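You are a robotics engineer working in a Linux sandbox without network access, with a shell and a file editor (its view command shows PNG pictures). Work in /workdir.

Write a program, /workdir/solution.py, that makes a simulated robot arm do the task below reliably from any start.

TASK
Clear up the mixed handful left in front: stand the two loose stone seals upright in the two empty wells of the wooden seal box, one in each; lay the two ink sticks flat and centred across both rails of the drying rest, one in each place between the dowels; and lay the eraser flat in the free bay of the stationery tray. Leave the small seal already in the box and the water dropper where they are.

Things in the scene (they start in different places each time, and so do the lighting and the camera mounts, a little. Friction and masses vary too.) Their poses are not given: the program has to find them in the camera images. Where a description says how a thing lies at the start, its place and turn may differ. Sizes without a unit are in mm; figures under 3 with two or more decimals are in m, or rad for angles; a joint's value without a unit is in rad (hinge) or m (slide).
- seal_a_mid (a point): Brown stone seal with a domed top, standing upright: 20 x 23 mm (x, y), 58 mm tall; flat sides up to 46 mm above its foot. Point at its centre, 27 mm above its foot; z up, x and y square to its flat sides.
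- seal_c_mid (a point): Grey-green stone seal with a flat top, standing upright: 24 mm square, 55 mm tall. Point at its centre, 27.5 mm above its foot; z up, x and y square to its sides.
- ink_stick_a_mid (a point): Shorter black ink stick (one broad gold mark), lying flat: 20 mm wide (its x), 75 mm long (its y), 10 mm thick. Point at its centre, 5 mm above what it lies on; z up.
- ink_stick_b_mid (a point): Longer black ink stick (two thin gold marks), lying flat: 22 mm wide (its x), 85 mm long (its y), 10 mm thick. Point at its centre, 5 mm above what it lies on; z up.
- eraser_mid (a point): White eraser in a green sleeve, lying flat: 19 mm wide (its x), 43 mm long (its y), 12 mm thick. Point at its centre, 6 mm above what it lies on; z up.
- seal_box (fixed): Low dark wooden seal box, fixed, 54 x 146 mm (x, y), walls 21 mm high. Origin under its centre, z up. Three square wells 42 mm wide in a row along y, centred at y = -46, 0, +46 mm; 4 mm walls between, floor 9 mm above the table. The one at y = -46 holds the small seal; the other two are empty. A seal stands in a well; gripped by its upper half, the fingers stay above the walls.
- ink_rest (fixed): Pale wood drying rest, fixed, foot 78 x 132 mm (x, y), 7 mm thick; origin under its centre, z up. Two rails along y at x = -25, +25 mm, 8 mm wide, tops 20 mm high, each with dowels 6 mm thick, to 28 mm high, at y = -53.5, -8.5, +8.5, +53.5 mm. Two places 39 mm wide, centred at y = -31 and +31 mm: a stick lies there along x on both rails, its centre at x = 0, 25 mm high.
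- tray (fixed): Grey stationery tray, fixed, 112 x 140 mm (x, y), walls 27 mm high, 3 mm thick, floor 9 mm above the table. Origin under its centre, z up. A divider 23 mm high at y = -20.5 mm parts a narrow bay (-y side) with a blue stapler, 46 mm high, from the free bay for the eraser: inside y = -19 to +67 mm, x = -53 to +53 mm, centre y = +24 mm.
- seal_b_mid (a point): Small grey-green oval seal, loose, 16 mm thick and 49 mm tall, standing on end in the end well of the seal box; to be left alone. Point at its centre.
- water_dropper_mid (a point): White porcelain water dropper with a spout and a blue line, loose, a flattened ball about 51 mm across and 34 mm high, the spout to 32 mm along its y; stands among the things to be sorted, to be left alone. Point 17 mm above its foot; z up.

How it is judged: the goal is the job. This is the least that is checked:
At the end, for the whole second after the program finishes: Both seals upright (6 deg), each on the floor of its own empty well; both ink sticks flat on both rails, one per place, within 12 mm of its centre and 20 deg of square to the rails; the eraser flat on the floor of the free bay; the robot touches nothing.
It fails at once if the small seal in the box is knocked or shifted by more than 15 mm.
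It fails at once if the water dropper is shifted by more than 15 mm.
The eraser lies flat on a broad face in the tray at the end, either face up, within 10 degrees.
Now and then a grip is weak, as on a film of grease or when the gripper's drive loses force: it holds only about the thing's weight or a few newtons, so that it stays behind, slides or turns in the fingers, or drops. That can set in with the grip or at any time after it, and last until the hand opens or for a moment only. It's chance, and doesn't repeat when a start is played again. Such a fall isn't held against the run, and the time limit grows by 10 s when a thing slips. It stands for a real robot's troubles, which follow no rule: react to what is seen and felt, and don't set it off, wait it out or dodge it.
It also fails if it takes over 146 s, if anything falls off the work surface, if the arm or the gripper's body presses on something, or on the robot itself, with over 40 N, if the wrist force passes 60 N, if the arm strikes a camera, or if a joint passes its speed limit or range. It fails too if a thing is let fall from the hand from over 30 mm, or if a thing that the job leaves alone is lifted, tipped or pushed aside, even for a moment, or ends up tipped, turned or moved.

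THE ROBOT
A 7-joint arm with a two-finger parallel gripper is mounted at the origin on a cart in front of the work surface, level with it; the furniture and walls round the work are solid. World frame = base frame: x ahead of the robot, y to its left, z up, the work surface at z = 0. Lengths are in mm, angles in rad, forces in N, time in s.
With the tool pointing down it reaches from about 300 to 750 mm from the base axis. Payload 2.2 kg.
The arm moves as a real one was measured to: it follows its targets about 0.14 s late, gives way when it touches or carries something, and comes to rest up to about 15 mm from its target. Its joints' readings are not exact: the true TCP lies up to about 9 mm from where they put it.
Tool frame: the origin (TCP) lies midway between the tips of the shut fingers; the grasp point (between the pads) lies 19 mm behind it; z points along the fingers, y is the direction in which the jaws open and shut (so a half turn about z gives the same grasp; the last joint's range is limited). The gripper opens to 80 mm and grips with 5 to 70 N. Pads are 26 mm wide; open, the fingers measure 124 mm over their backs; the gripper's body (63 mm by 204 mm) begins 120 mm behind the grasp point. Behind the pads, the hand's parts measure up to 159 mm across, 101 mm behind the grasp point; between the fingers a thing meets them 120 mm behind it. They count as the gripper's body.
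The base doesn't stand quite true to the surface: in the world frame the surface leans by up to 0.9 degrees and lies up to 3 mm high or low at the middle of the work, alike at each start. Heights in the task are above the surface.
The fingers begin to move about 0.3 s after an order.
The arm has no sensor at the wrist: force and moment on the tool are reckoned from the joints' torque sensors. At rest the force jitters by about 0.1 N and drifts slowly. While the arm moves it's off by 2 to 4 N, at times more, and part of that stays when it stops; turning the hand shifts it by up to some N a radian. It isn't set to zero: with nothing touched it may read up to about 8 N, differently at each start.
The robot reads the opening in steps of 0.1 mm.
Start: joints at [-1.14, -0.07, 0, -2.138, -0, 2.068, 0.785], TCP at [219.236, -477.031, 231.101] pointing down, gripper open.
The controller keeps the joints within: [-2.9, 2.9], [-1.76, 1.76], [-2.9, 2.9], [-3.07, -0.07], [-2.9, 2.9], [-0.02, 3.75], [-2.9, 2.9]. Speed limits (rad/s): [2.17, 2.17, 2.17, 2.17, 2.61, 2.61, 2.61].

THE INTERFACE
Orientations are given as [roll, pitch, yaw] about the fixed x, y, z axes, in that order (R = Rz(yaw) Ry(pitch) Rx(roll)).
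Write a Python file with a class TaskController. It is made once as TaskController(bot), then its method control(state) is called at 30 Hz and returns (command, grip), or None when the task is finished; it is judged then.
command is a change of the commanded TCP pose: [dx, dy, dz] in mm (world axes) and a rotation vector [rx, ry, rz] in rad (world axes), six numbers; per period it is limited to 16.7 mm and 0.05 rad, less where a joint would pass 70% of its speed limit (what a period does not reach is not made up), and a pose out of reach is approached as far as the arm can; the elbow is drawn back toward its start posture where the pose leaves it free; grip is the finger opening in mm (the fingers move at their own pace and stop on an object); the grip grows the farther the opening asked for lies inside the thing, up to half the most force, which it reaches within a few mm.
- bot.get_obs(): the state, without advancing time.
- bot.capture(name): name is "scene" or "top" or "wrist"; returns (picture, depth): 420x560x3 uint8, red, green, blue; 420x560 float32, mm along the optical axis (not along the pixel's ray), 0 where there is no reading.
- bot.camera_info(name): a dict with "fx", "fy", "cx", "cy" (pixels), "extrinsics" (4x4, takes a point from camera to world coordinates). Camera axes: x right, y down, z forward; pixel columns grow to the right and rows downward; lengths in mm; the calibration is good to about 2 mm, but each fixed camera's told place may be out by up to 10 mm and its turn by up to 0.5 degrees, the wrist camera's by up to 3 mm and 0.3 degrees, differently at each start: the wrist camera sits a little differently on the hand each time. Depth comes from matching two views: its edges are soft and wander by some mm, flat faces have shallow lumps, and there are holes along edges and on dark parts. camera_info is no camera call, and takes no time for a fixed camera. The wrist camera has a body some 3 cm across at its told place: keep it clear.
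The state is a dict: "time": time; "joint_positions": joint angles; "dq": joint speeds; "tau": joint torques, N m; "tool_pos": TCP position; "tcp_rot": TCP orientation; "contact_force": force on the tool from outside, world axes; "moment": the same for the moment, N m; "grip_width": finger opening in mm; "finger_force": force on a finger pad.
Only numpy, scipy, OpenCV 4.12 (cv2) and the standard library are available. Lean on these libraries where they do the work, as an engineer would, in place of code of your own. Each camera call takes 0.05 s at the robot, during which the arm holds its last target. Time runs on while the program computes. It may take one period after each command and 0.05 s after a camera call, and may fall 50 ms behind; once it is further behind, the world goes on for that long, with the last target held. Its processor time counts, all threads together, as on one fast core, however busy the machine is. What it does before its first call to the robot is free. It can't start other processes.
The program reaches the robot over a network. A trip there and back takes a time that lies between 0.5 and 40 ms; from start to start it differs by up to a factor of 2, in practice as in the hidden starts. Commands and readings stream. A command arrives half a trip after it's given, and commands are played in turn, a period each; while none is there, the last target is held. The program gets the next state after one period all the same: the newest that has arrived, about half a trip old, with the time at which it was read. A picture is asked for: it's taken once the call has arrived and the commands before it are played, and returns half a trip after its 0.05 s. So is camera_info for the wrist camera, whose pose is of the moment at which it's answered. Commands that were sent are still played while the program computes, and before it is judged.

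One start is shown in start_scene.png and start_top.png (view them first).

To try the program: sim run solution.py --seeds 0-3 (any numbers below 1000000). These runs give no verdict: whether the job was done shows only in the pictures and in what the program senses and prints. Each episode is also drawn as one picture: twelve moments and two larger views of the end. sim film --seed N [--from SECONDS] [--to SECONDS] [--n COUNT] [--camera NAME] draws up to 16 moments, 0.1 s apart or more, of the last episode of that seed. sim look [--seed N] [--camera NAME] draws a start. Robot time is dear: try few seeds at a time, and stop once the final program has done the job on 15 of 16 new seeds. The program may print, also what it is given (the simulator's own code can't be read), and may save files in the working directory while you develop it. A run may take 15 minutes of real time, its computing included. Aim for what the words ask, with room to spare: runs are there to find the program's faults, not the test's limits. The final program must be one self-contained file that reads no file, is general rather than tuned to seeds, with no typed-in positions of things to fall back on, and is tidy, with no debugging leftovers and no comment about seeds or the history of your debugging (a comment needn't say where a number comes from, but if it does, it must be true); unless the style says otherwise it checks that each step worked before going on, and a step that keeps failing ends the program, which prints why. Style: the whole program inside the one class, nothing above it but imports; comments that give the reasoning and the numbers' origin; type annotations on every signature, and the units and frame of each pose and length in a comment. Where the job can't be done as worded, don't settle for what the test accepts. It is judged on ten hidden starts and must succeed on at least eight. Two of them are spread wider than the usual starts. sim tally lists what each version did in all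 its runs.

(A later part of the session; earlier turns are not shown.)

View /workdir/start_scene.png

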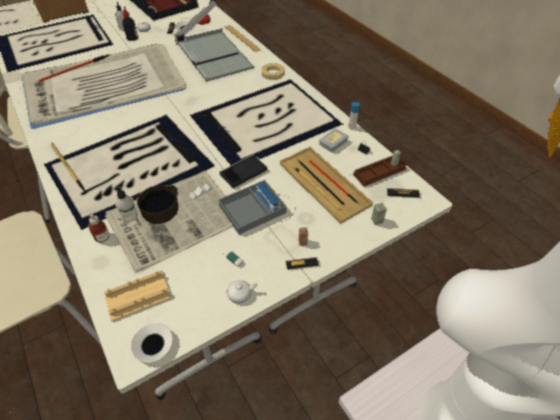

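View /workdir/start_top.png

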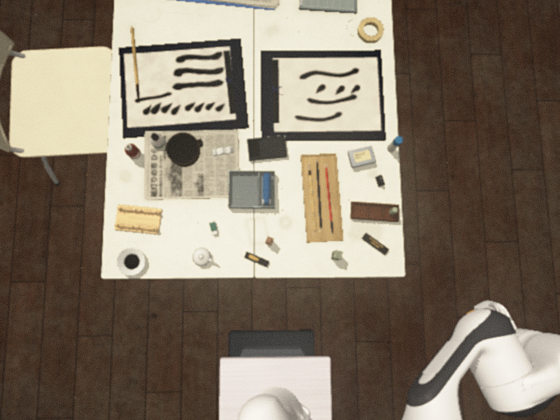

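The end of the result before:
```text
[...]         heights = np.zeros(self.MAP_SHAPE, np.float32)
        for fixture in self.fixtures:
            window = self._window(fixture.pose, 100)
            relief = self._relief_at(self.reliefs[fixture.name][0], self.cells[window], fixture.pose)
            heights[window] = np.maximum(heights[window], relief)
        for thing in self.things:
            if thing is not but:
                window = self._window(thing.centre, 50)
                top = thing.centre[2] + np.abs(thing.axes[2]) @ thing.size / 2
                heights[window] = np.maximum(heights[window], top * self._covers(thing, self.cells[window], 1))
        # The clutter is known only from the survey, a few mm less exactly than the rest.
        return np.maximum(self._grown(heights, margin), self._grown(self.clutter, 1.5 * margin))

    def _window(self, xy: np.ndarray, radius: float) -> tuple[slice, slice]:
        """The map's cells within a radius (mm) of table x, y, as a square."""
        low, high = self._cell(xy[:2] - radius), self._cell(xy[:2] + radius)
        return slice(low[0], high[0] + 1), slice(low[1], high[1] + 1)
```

```bash
cd /workdir && sed -n '520,800p' solution.py
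```

```bash
cd /workdir && sed -n '800,1100p' solution.py
```

View /workdir/pics/film_66_303.png

```text
        return slice(low[0], high[0] + 1), slice(low[1], high[1] + 1)

    # ------------------------------------------------------------------ loose things

    @staticmethod
    def _covers(thing: Thing, xy: np.ndarray, margin: float) -> np.ndarray:
        """Which table x, y lie under the thing, or within the margin (mm) of its outline."""
        flat = thing.axes[:2, np.argmin(np.abs(thing.axes[2]))]
        frame = np.array([flat, [-flat[1], flat[0]]]) / np.linalg.norm(flat)
        half = np.abs(frame @ thing.axes[:2]) @ thing.size / 2
        return np.all(np.abs((xy[..., :2] - thing.centre[:2]) @ frame.T) < half + margin, axis=-1)

    @staticmethod
    def _gap(thing: Thing, points: np.ndarray) -> np.ndarray:
        """Signed distance to the thing's surface of points in its own frame."""
        beyond = np.abs(points + [0, 0, thing.dome / 2]) - (thing.size - [0, 0, thing.dome]) / 2
        gap = np.linalg.norm(np.maximum(beyond, 0), axis=1) + np.minimum(beyond.max(axis=1), 0)
        if thing.dome:  # as the depth camera shows it: a ball that nearly spans the shoulders
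            ball = [0, 0, thing.size[2] / 2 - thing.dome - 1.5]
            gap = np.minimum(gap, np.linalg.norm(points - ball, axis=1) - 9.0)
        return gap

    @staticmethod
    def _colour_misfit(thing: Thing, colours: np.ndarray) -> float:
        """How ill colours (shares of white) suit the thing, weighed like mm of misfit in shape."""
        # Red over green is the same in the light and in the arm's shadow. Quartiles are used,
        # as a blob's rim shows the table. Measured: the sleeve's lower quartile 0.55 to 0.8;
        # the upper one about 1.0 for the grey stone and 1.2 to 1.4 for the brown.
        low, middle, high = np.percentile(colours[:, 0] / (colours[:, 1] + 0.01), [25, 50, 75])
        darkest, usual = np.percentile(colours.max(axis=1), [25, 50])
        if thing.colour == "black":  # its darkest quarter was up to 0.3 of white, where it gleams
            return float(10 * max(0, darkest - 0.4) + 10 * max(0, abs(middle - 1) - 0.25))
        if thing.colour == "brown":
            return float(12 * max(0, 1.2 - high))
        off = max(0, low - 0.83) * 20 if thing.colour == "green" else max(0, abs(high - 0.99) - 0.07) * 12
        return float(off + 50 * max(0, 0.13 - usual))  # neither is as dark as ink

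    def _blobs(self, view: View, ground: np.ndarray) -> list[View]:
        """The thing-sized heaps of points within reach that rise above the height map ground."""
        view = view.only((view.points[:, 2] < 100) & (np.linalg.norm(view.points[:, :2], axis=1) < self.REACH))
        # Depth is smeared behind tall things, so the line of sight must clear the ground too.
        for rise in (0, 5, 10, 17, 25, 35, 45):
            along = view.points + rise * view.sights
            view = view.only(along[:, 2] > ground[self._cell(along)] + 5.5)
        mask = (self._height_map(view.points) > 0).astype(np.uint8)
        count, labels, stats, _ = cv2.connectedComponentsWithStats(
            cv2.morphologyEx(mask, cv2.MORPH_OPEN, np.ones((3, 3))))
        labels = labels[self._cell(view.points)]
        return [view.only(labels == i) for i in range(1, count)
                if 200 < stats[i, cv2.CC_STAT_AREA] * self.CELL ** 2 < 3200
                and np.count_nonzero(labels == i) > 40]

    @staticmethod
    def _top_face(points: np.ndarray) -> np.ndarray:
        """A frame (in table axes) whose z is normal to the blob's largest upward face (RANSAC)."""
        a, b, c = points[np.random.default_rng(0).integers(len(points), size=(3, 150))]
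        normals = np.cross(b - a, c - a)
        normals *= np.sign(normals[:, 2:]) / (np.linalg.norm(normals, axis=1, keepdims=True) + 1e-9)
        votes = np.sum(np.abs(normals @ points.T - np.sum(normals * a, axis=1, keepdims=True)) < 1, axis=1)
        normal = normals[np.argmax(votes * (normals[:, 2] > 0.4))]
        return Rotation.align_vectors(normal, [0, 0, 1])[0].as_matrix()

    def _first_guesses(self, thing: Thing, blob: View, as_at_start: bool) -> list[tuple[np.ndarray, np.ndarray, float]]:
        """Ways the thing might lie in a blob: centre and axes (table frame), and outline misfit."""
        quarters = [self._turn(k * np.pi / 2) for k in range(4)]
        frames, ways = [np.eye(3)], quarters[:2]
        if not as_at_start:  # also leaning, on each side, and with a dome at either end
            leaning = self._top_face(blob.points[::4])
            frames += [leaning] if leaning[2, 2] < 0.98 else []
            ways = ways + [q @ self._turn(0, np.pi / 2) @ spin
                           for q in quarters[:4 if thing.dome else 2] for spin in quarters[:2]]
        guesses = []
        for frame in frames:
            points = blob.points @ frame
            top = np.percentile(points[:, 2], 90)
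            for way in ways:
                extent = np.abs(way) @ thing.size
                # The upper part gives the outline; lower down the readings smear onto the table.
                upper = points[points[:, 2] > top - extent[2] / 2]
                middle, sides, angle = cv2.minAreaRect(upper[:, :2].astype(np.float32))
                unlike = float(np.abs(extent[:2] - sides).sum())
                centre = frame @ [*middle, top - extent[2] / 2]
                axes = frame @ self._turn(np.radians(angle)) @ way
                if unlike < 32 and centre[2] - np.abs(axes[2]) @ thing.size / 2 > -12:
                    guesses.append((centre, axes, unlike))
        return guesses

    def _fit(self, thing: Thing, blob: View, ground: np.ndarray,
             as_at_start: bool) -> tuple[float, np.ndarray, np.ndarray]:
        """Fits the thing to a blob. Returns the misfit (mm), its centre and axes (table frame)."""
        best = (np.inf, thing.centre, thing.axes)
        off_colour = self._colour_misfit(thing, blob.colours)
        if off_colour > 3:
            return best
        points = blob.points[::1 + len(blob.points) // 400]
        support = ground[self._cell(points)].max()
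        for start, start_axes, unlike in self._first_guesses(thing, blob, as_at_start):

            def misfit(change: np.ndarray) -> np.ndarray:  # table frame: shift, rotation vector
                turned = Rotation.from_rotvec(change[3:]).as_matrix() @ start_axes
                lowest = start[2] + change[2] - np.abs(turned[2]) @ thing.size / 2
                # It neither floats nor sinks into the table, and tilts only if seen to.
                return np.r_[self._gap(thing, (points - start - change[:3]) @ turned),
                             np.full(20, lowest - np.clip(lowest, 0, support)), 25 * change[3:5]]

            fit = least_squares(misfit, np.zeros(6), loss="soft_l1", x_scale=[1, 1, 1, 0.03, 0.03, 0.03],
                                max_nfev=15, ftol=1e-3)
            centre, axes = start + fit.x[:3], Rotation.from_rotvec(fit.x[3:]).as_matrix() @ start_axes
            # A small blob lies on a large model too, so the outlines must agree as well.
            cost = np.sqrt(2 * fit.cost / len(points)) + 0.06 * unlike + off_colour
            if thing.dome:  # the dome shows only faintly in depth, but this seal's foot is red
                red = (blob.points[blob.colours[:, 0] > 2.3 * blob.colours[:, 1]] - centre) @ axes[:, 2]
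                cost += 0.6 * (np.count_nonzero(red > 20) > np.count_nonzero(red < -20) + 2)
            # A plain block looks the same upside down. Its top is taken to be the upper end or,
            # if it lies, the one that has toppled away from its foot.
            elif (axes[2, 2] if abs(axes[2, 2]) > 0.5 else axes[:2, 2] @ (centre[:2] - thing.foot)) < 0:
                axes = axes * [1, -1, -1]
            # The tilt of a standing seal shows poorly from above, but it cannot rest at a small one.
            if thing.is_seal and axes[2, 2] > np.cos(0.22):
                axes = self._turn(np.arctan2(axes[1, 0], axes[0, 0]))
            if cost < best[0]:
                best = (cost, centre, axes)
        return best

    def _take_stock(self, view: View) -> None:
        """Finds the fixtures and the things yet to be put away in a survey, and maps the rest."""
        loose = [thing for thing in self.things if thing.place is None]
        heights = self._height_map(view.points)
        taken = np.zeros(self.MAP_SHAPE, bool)
        for fixture in self.fixtures:
            if len(loose) == len(self.things):  # later on they hold things, and are known
                self._find_fixture(fixture, heights)
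            self._refit_fixture(fixture, view)
            taken |= np.all(np.abs(self._local(self.cells, fixture.pose)) < np.array(fixture.size) / 2 + 8, axis=2)
        # What is too wide to be one of the things, such as paper, is ground for them to lie on.
        ground = cv2.morphologyEx(np.maximum(heights, 0), cv2.MORPH_OPEN, np.ones((31, 31)))
        blobs = self._blobs(view.only(~taken[self._cell(view.points)]), ground)
        fits = [[self._fit(thing, blob, ground, True) for blob in blobs] for thing in loose]
        costs = np.array([[min(fit[0], 99) for fit in row] for row in fits])
        chosen = dict(zip(*linear_sum_assignment(costs)))
        for i, thing in enumerate(loose):
            if i not in chosen or costs[i, chosen[i]] > 5:
                raise self.Failure(f"the {thing.name} was not found")
            _, thing.centre, thing.axes = fits[i][chosen[i]]
            own = np.zeros(self.MAP_SHAPE, np.uint8)
            own[self._cell(blobs[chosen[i]].points)] = 1
            taken |= self._grown(own, 6) > 0
        self.clutter = cv2.medianBlur(np.where(taken | (heights < 2.5), 0, heights).astype(np.float32), 5)
        # The opening keeps the table's narrow seam from counting as its edge.
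        self.off_table = ndimage.binary_opening(np.pad(heights < -15, 4, "edge"), np.ones((7, 7)))[4:-4, 4:-4]

    def _spot(self, thing: Thing, view: View, radius: float) -> bool:
        """Updates the thing's pose if the view shows it within a radius (mm) of where it was."""
        # Fixtures that are not yet known from close by are some mm off: fit them to this view.
        known = [fixture.pose for fixture in self.fixtures]
        for fixture in self.fixtures:
            if np.linalg.norm(fixture.pose[:2] - thing.centre[:2]) < radius + 90:
                self._refit_fixture(fixture, view)
        ground = self._obstacles(thing, 4)
        for fixture, pose in zip(self.fixtures, known):
            if np.linalg.norm(pose[:2] - thing.centre[:2]) > 90:  # seen too obliquely to keep
                fixture.pose = pose
        best = (np.inf,)
        for blob in self._blobs(view, ground):
            away = np.linalg.norm(blob.points[:, :2].mean(axis=0) - thing.centre[:2])
            if away < radius:
                misfit, centre, axes = self._fit(thing, blob, ground, False)
                if misfit < 3.5 and misfit + away / 150 < best[0]:
                    best = (misfit + away / 150, centre, axes)
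        if len(best) == 1:
            return False
        _, thing.centre, thing.axes = best
        thing.foot = thing.centre[:2] - thing.axes[:2, 2] * thing.size[2] / 2
        return True

    def _inspect(self, thing: Thing, yaw: float, height: float = TRAVEL_Z) -> Steps:
        """Looks down on the thing with the hand at this yaw and table z. Returns the view."""
        for _ in range(2):
            # The camera sits 85 mm ahead of the TCP. From nearly above, the fingers hide nothing.
            aim = thing.centre[:2].copy()
            tcp = aim - 65 * self._turn(yaw)[:2, 0]
            tcp *= max(1.0, 385 / np.linalg.norm(tcp))  # any nearer, the elbow nears its limit
            yield from self._travel(self._pose_at([*tcp, height], yaw))
            view = self._look()
            if not self._spot(thing, view, height):  # from higher up it sees farther
                raise self.Retry("it is not where it was expected")
            if height > self.TRAVEL_Z or np.linalg.norm(thing.centre[:2] - aim) < 35:
                break
        return view

    def _search(self, thing: Thing) -> Steps:
        """Finds a lost thing: first round where it was last known, then all over the table."""
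        try:
            yield from self._inspect(thing, self._nearest_yaw(self.pose[3], thing.centre), 170)
        except self.Retry:
            view = yield from self._survey()
            if not self._spot(thing, view, np.inf):
                self._take_stock(view)  # it may have been taken for something else

    # ------------------------------------------------------------------ picking

    def _nearest_yaw(self, yaw: float, xy: np.ndarray) -> float:
        """Of the yaws that give the same grip at table x, y, the nearest that suits the last joint."""
        yaw = self._same_grip(yaw, self.pose[3])
        # Joint 7 stands at about 0.785 + bearing - yaw. These bounds keep it 0.4 inside its
        # range, and the camera from facing the robot.
        ahead = yaw - np.arctan2(xy[1], xy[0])
        return yaw + np.pi * (ahead < -1.7) - np.pi * (ahead > 2.3)

    @staticmethod
    def _same_grip(yaw: float, near: float) -> float:
        """The yaw, give or take half turns, that is closest to another."""
        return float(near + (yaw - near + np.pi / 2) % np.pi - np.pi / 2)

    def _room(self, obstacles: np.ndarray, tip: np.ndarray, angles: Sequence[float], opening: float) -> float:
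        """Least distance (mm) from the obstacles to the hand, its TCP at a table point."""
        window = self._window(tip, 220 if any(angles[1:]) else 90)
        solid = obstacles[window] > max(tip[2] - 1, 5)
        if not solid.any():
            return 99.0
        x, y, z = ((np.c_[self.cells[window][solid], obstacles[window][solid]] - tip) @ self._turn(*angles)).T
        # Measured in the wrist pictures: a finger thickens from about 4 mm at its tip to 40 mm.
        back = opening / 2 + np.clip(4 + 0.46 * z, 4, 40)
        fingers = np.linalg.norm(np.maximum([np.abs(x) - 13, np.abs(y) - back, -z - 2], 0), axis=0)
        # The body and the camera matter when the hand is tilted.
        body = np.linalg.norm(np.maximum([np.abs(x) - 32, np.abs(y) - 102, 120 - z], 0), axis=0)
        camera = np.linalg.norm(np.maximum([np.abs(x - 60) - 45, np.abs(y) - 40, 165 - z], 0), axis=0)
        return float(min(fingers.min(), body.min(), camera.min()))

    def _pitch_of(self, thing: Thing, hand: np.ndarray) -> float:
        """How far the thing is turned from level about the y of a hand frame (given in table axes)."""
        axes = hand.T @ thing.axes
        if thing.is_seal:  # a seal must end with its top up
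            return float(np.arctan2(axes[0, 2], axes[2, 2]))
        return float(np.arctan(-axes[2, 1] / axes[0, 1]))  # flat things: either end, either face

    def _plan_grip(self, thing: Thing) -> tuple[np.ndarray, tuple[float, float], float]:
        """The grip with most room: TCP (table frame), the hand's yaw and pitch, and opening."""
        obstacles = self._obstacles(thing)
        options = []
        later = thing.home.pose[2] + thing.home.turn  # the yaw at which it is to be put down
        # The jaws close along one of the thing's short axes that is about level.
        axes = [a for a in np.argsort(np.abs(thing.axes[2])) if thing.size[a] < 30]
        for axis in [a for a in axes if a == axes[0] or abs(thing.axes[2, a]) < 0.35]:
            jaws = thing.axes[:, axis]
            nearest = self._nearest_yaw(np.arctan2(jaws[1], jaws[0]) - np.pi / 2, thing.centre)
            width = np.abs(self._turn(nearest)[:, 1] @ thing.axes) @ thing.size
            ways = [(nearest, 0.0)]
            if abs(self._pitch_of(thing, self._turn(nearest))) > 0.2:
                # It leans or lies: tilt the hand with it, so that it can be righted. A lying
                # seal is gripped half tilted one way and stood up half tilted the other.
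                for yaw in (nearest, nearest + np.pi, nearest - np.pi):
                    lean = self._pitch_of(thing, self._turn(yaw))
                    most = float(np.clip(lean, -self.MAX_TILT, self.MAX_TILT))
                    least = float(np.clip(lean - most, -self.MAX_TILT, self.MAX_TILT))
                    above = [*thing.centre[:2], self.TRAVEL_Z]
                    for pitch in (most, least or most / 2):
                        if self._reachable([self._pose_at(above, yaw), self._pose_at(above, yaw, pitch),
                                            self._pose_at(thing.centre, yaw, pitch)]):
                            ways.append((yaw, pitch))
                            break
            for yaw, pitch in ways:
                hand = self._turn(yaw, pitch)
                turning = abs(yaw - self.pose[3]) + abs(self._same_grip(later, yaw) - yaw)
                depth = np.abs(hand[:, 2] @ thing.axes) @ thing.size  # its extent along the fingers
                # A seal is held by its upper half, where it hangs steadily. So is a flat thing on
                # edge, to leave it free to tip over. Other things are held as low as the
                # fingertips can go without scraping.
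                centre = thing.centre + hand[:, 2] * (2 if depth > 45 or axis == 2 else 2.5 - min(depth, 14) / 2)
                for shift, up in [(0, 0)] + [(x, z) for x in (0, -6, 6, -12, 12) for z in (0, 3) if depth < 45]:
                    tip = centre + hand @ [shift, 0, up]
                    tip[2] = max(tip[2], 2.5 + 12 * abs(np.sin(pitch)))
                    for spare in (10, 7, 4):  # on each side of the thing
                        room = self._room(obstacles, tip, (yaw, pitch), width + 2 * spare)
                        score = (min(room - 2, spare) - 0.25 * abs(shift) - up - 0.5 * turning
                                 + (20 if pitch and room > 5 else -20 if pitch else 0))
                        options.append((score, tip, (yaw, pitch), width + 2 * spare))
        return max(options, key=lambda option: option[0])[1:]

    def _overhang(self) -> float:
        """How far (mm) the held thing reaches beyond the fingertips."""
```

```text
        """How far (mm) the held thing reaches beyond the fingertips."""
        axes = self._turn(0, self.hold.pitch) @ self.hold.axes
        return float(max(0.0, np.abs(axes[2]) @ self.hold.thing.size / 2 - self.hold.centre[2]))

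    def _grasp(self, thing: Thing, tip: np.ndarray, angles: tuple[float, float], opening: float) -> Steps:
        """Grips the thing, with the TCP at a table point and the hand's yaw and pitch, and lifts it."""
        self.grip = opening
        top = thing.centre[2] + np.abs(thing.axes[2]) @ thing.size / 2
        beside = self._tallest(self._obstacles(thing), tip, 50)
        above = self._pose_at([*tip[:2], max(top, beside) + 15 + 25 * abs(angles[1])], *angles)
        yield from self._follow(self._curve(self.pose, np.r_[above[:2], self.pose[2], above[3:]], above, 21), 300)
        if not ((yield from self._settle(3)) or (yield from self._settle(3))):
            raise self.Retry("the hand did not get above it")
        if (yield from self._descend(self._pose_at(tip, *angles))) > 6:
            raise self.Retry("the fingers met something on the way down")
        yield from self._fingers(0.0)
        if self.state["grip_width"] < self.SHUT:
            raise self.Retry("the fingers closed on nothing")

        # The jaws square the thing up about the hand's x and z, which leaves only its pitch.
        hand = self._turn(*angles)
        own_x_across = not thing.is_seal or abs(hand[:, 1] @ thing.axes[:, 0]) > 0.7
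        level = self._turn(np.pi / 2 if own_x_across else 0.0)
        # The opening tells if a flat thing is held on edge. As the fingertips bend, it reads
        # some 2 to 6 mm less than what they hold.
        if not thing.is_seal and self.state["grip_width"] + 4.5 < (thing.size[0] + thing.size[2]) / 2:
            level = self._turn(0, 0, np.pi / 2) @ level
        reached = self.state["tool_pos"] - [0, 0, self.surface @ (*tip[:2], 1)]
        self.hold = self.Hold(thing, level, hand.T @ (thing.centre - reached) * [1, 0, 1], self._pitch_of(thing, hand))
        yield from self._rise(max(beside, top - thing.size[2]) + self._overhang() + 25, 150)
        yield from self._settle(8)

    def _check_hold(self, view: View) -> None:
        """Measures how the thing sits between the fingers now: it may have slid or turned."""
        hold = self.hold
        points = view.gripped[np.abs(view.gripped[:, 1]) < self.state["grip_width"] / 2 - 4]
        if len(points) < 60:
            return
        points = points[::1 + len(points) // 400] * [1, 0, 1]
        known = np.array([hold.centre[0], hold.centre[2], hold.pitch])

        def misfit(guess: np.ndarray) -> np.ndarray:  # hand x and z of its centre, its pitch
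            own = (points - [guess[0], 0, guess[1]]) @ self._turn(0, guess[2]) @ hold.axes
            return np.r_[self._gap(hold.thing, own), (guess - known) * [0.7, 0.7, 20]]

        fits = [least_squares(misfit, known + start, loss="cauchy", x_scale=[1, 1, 0.03], max_nfev=20, ftol=1e-3)
                for start in ([0, 0, 0], [0, -8, 0], [0, 0, -0.4], [0, 0, 0.4], [0, 0, -0.9], [0, 0, 0.9])]
        x, z, hold.pitch = min(fits, key=lambda fit: fit.cost).x
        hold.centre = np.array([x, 0, z])

    # ------------------------------------------------------------------ carrying and putting

    def _tallest(self, obstacles: np.ndarray, xy: np.ndarray, radius: float) -> float:
        """Greatest table z in a height map within a radius (mm) of table x, y."""
        window = self._window(xy, radius)
        return float(obstacles[window][np.linalg.norm(self.cells[window] - xy[:2], axis=2) < radius].max(initial=0))

    def _carry(self, xy: np.ndarray, angles: Sequence[float]) -> Steps:
        """Carries the held thing to hover over table x, y: low, and over bare table if possible."""
        thing, start = self.hold.thing, self.pose[:2].copy()
        # What is carried may fall, so keep off the table's edge and away from tall, loose things.
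        obstacles = self._obstacles(thing)
        risk = (1.0 + 3 * self._grown((obstacles > 6).astype(np.uint8), 24)
                + 12 * self._grown((obstacles > 29).astype(np.uint8), 44)
                + 25 * self._grown(self.off_table.astype(np.uint8), 50))
        risk = cv2.blur(risk, (15, 15))
        vias = (start + xy) / 2 + 30.0 * (np.indices((15, 15)).reshape(2, -1).T - 7)
        paths = self._curve(start, vias[:, None], xy, 50)
        costs = np.sum(risk[self._cell(paths[:, 1:])] * np.linalg.norm(np.diff(paths, axis=1), axis=2), axis=1)
        track = paths[np.argmin(costs)]
        # The margins allow for the arm's error in a fast move, seen to reach 17 mm sideways and
        # 7 mm down. A thing that is tilted on the way may sweep out its whole length.
        tilted = any(angles[1:]) or any(self.pose[4:])
        reach = np.linalg.norm(thing.size) / 2 + np.linalg.norm(self.hold.centre)
        radius = (reach if tilted or abs(self.hold.pitch) > 0.2 else max(thing.size[:2]) / 2) + 28
        heights = np.array([self._tallest(obstacles, point, radius) for point in track])
        heights += (reach if tilted else self._overhang()) + 20
        heights[0] = max(heights[0], self._tip_height())
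        # Ramps instead of steps, with their corners rounded upward.
        along = np.cumsum([0.0, *np.linalg.norm(np.diff(track, axis=0), axis=1)])
        heights = np.max(heights - 0.5 * np.abs(along[:, None] - along), axis=1)
        heights = ndimage.uniform_filter1d(ndimage.maximum_filter1d(heights, 5), 5)
        yield from self._rise(heights[0], 150)
        path = np.array([self._pose_at([*point, height], *turned) for point, height, turned
                         in zip(track, heights, np.linspace(self.pose[3:], angles, len(track)))])
        yield from self._follow(path, 300)
        yield from self._settle(4)

    def _held_squarely(self) -> bool:
        """Whether the held thing can go straight to its place, with little or no tilt of the hand."""
        return abs(self.hold.pitch) < 0.2 and abs(self.hold.axes[2, 2]) > 0.5

    def _release_tilt(self) -> tuple[float, float]:
        """The hand's pitch and roll with which the held thing is best left behind."""
        pitch = -self.hold.pitch
        if self.hold.thing.is_seal and abs(pitch) > self.MAX_TILT + 0.15:
            # The seal cannot be righted from this grip: lay it down where another can be had.
            pitch -= np.copysign(np.pi / 2, pitch)
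        # A flat thing on edge falls onto a face once it leans by more than 0.57 rad (12 by 19).
        roll = self.MAX_TILT if abs(self.hold.axes[2, 2]) < 0.5 else 0.0
        # Pitches under 0.07 rad are mostly noise, and the thing rights itself from them.
        return float(np.clip(pitch, -self.MAX_TILT, self.MAX_TILT)) if abs(pitch) > 0.07 else 0.0, roll

    def _tip_for(self, xy: np.ndarray, floor: float, angles: Sequence[float]) -> np.ndarray:
        """The TCP (table frame) that has the held thing over table x, y, resting on table z floor."""
        hold, hand = self.hold, self._turn(*angles)
        # The small pitch that is left uncorrected is too unsure to reckon with.
        axes = hand @ self._turn(0, hold.pitch if abs(hold.pitch) > 0.07 else 0.0) @ hold.axes
        tip = np.array([*xy, floor + np.abs(axes[2]) @ hold.thing.size / 2]) - hand @ hold.centre
        tip[2] = max(tip[2], floor + np.abs(hand[2, :2]) @ [12, 17])  # a fingertip's corner
        return tip

    def _set_down(self, xy: np.ndarray, floor: float, yaw: float) -> Steps:
        """Lowers the held thing onto table z floor at table x, y. Returns whether it was let go."""
        thing, angles = self.hold.thing, (yaw, *self._release_tilt())
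        thing.centre = np.array([*xy, floor + thing.size[2] / 2])
        goal = self._pose_at(self._tip_for(xy, floor - 0.5, angles), *angles)
        above = np.r_[goal[:2], self.pose[2], goal[3:]]
        yield from self._move(above, 150)
        if not (yield from self._settle(2.5)):
            return False
        if (yield from self._descend(goal)) > 6:  # on a wall or a dowel, or it has slid down
            yield from self._move(above, 100)
            yield from self._settle(4)
            return False
        thing.axes = self._turn(*angles) @ self._turn(0, self.hold.pitch) @ self.hold.axes
        thing.foot = xy - thing.axes[:2, 2] * thing.size[2]
        self.hold = None
        yield from self._fingers(self.state["grip_width"] + 14)
        # Back off along the fingers, slowly while they are still beside the thing.
        yield from self._move(self.pose + np.r_[self._turn(*angles)[:, 2] * (thing.size[2] / 2 + 15), 0, 0, 0], 110)
        return True

    def _put_away(self, thing: Thing) -> Steps:
        """Takes the held thing to its fixture's next free place. Returns whether it is left there."""
        fixture = thing.home
        place = next(p for p in fixture.places if all(t.home is not fixture or t.place != p for t in self.things))
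        xy = self._place_point(fixture, place)
        yield from self._carry(xy, (self._nearest_yaw(fixture.pose[2] + fixture.turn, xy), 0.0, 0.0))
        for _ in range(3):
            view = self._look()
            self._check_hold(view)
            if not self._held_squarely():
                break
            self._refit_fixture(fixture, view)
            yaw = self._same_grip(fixture.pose[2] + fixture.turn, self.pose[3])
            if (yield from self._set_down(self._place_point(fixture, place), fixture.floor, yaw)):
                return True
        return False

    def _put_aside(self, thing: Thing) -> Steps:
        """Leaves a badly held thing on bare table, righted as far as this grip allows."""
        obstacles = self._obstacles(thing)
        bare = (~self.off_table & (obstacles < 2.5)).astype(np.uint8)
        room = cv2.distanceTransform(bare, cv2.DIST_L2, 5)[::8, ::8].ravel() * self.CELL
        spots = self.cells[::8, ::8].reshape(-1, 2)
        # Near by, but 70 mm from everything if that can be had, and well within reach.
        merit = (np.minimum(room, 70) - 0.05 * np.linalg.norm(spots - self.pose[:2], axis=1)
                 - 100 * (np.abs(np.linalg.norm(spots, axis=1) - 550) > 110))
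        pitch, roll = self._release_tilt()
        # A seal that is left lying needs room for the tilted grip that is to follow.
        lying = thing.is_seal and abs(self.hold.pitch + pitch) > 0.5
        pitches = [-self.MAX_TILT, self.MAX_TILT, pitch] if lying else [pitch]
        for xy in spots[np.argsort(-merit)[:25]]:
            for yaw in self.pose[3] + np.array([0, 1, -1, 2, -2, 3, -3, 4, -4]) * np.pi / 6:
                tip = self._tip_for(xy, 0.0, (yaw, pitch, roll))
                if (all(self._room(obstacles, tip, (yaw, p, roll), 45) > 12 for p in pitches)
                        and self._reachable([self._pose_at(tip + [0, 0, up], yaw, p, roll)
                                             for p in pitches for up in (70, 0)])):
                    yield from self._carry(xy, (yaw, pitch, roll))
                    for _ in range(3):
                        self._check_hold(self._look())
                        if (yield from self._set_down(xy, 0.0, yaw)):
                            return
                    raise self.Failure(f"the {thing.name} does not go down onto the table")
        raise self.Failure(f"there is no room to right the {thing.name}")

    def _filled_place(self, thing: Thing) -> Optional[float]:
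        """The place in which the thing lies properly, going by its last seen pose."""
        fixture = thing.home
        x, y = self._local(thing.centre, fixture.pose)
        place = min(fixture.places, key=lambda p: abs(p - y))
        # Resting on a dowel or a wall tilts a thing by 9 degrees or more, and lifts it.
        level = (thing.axes[2, 2] > np.cos(np.radians(8))
                 and abs(thing.centre[2] - thing.size[2] / 2 - fixture.floor) < 4)
        if thing.colour == "black":  # tighter than the 12 mm and 20 degrees that are asked for
            along = abs(thing.axes[:, 1] @ self._turn(fixture.pose[2])[:, 0])
            inside = np.hypot(x, y - place) < 8 and along > np.cos(np.radians(13))
        else:  # its height shows that it is on the floor, so anywhere between the walls will do
            inside = max(abs(x), abs(y - place)) < (40 if thing.colour == "green" else 13)
        return place if level and inside else None

    # ------------------------------------------------------------------ the job

    def _attempt(self, thing: Thing) -> Steps:
        """One round of looking, gripping, putting and looking again; sets thing.place on success."""
        _, (yaw, _), opening = self._plan_grip(thing)
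        yield from self._rise(self.TRAVEL_Z - 15)
        self.grip = opening
        yield from self._inspect(thing, yaw)
        thing.place = self._filled_place(thing)
        if thing.place is not None:
            return
        yield from self._grasp(thing, *self._plan_grip(thing))
        self._check_hold(self._look())
        if not (self._held_squarely() and (yield from self._put_away(thing))):
            self._report(f"the {thing.name} is put on the table for a better grip")
            yield from self._put_aside(thing)
        view = yield from self._inspect(thing, self._nearest_yaw(self.pose[3], thing.centre))
        thing.place = self._filled_place(thing)
        for other in self.things:  # its neighbour may have been knocked
            if other is not thing and other.home is thing.home and other.place is not None:
                if self._spot(other, view, 60):
                    other.place = self._filled_place(other)

    def _tidy(self, thing: Thing) -> Steps:
        """Works on one thing until it is seen to lie in its place."""
        for _ in range(self.ATTEMPTS):
            try:
                yield from self._attempt(thing)
            except self.Retry as trouble:
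                self._report(f"{thing.name}: {trouble}")
                yield from self._search(thing)
            if thing.place is not None:
                return
        raise self.Failure(f"the {thing.name} was not put away in {self.ATTEMPTS} attempts")

    def _report(self, text: str) -> None:
        print(f"{self.state['time']:.1f} s: {text}")

    def _job(self) -> Steps:
        """The whole task, from the survey to the last check."""
        try:
            view = yield from self._survey()
            self._calibrate(view)
            try:
                self._take_stock(view)
            except self.Failure as reason:
                self._report(f"{reason}, looking again")
                self._take_stock((yield from self._survey()))
            while todo := [thing for thing in self.things if thing.place is None]:
                yield from self._tidy(todo[0])
            self._report("done, all five things were seen in their places")
        except self.Failure as reason:
            self._report(f"stopped, because {reason}")
```

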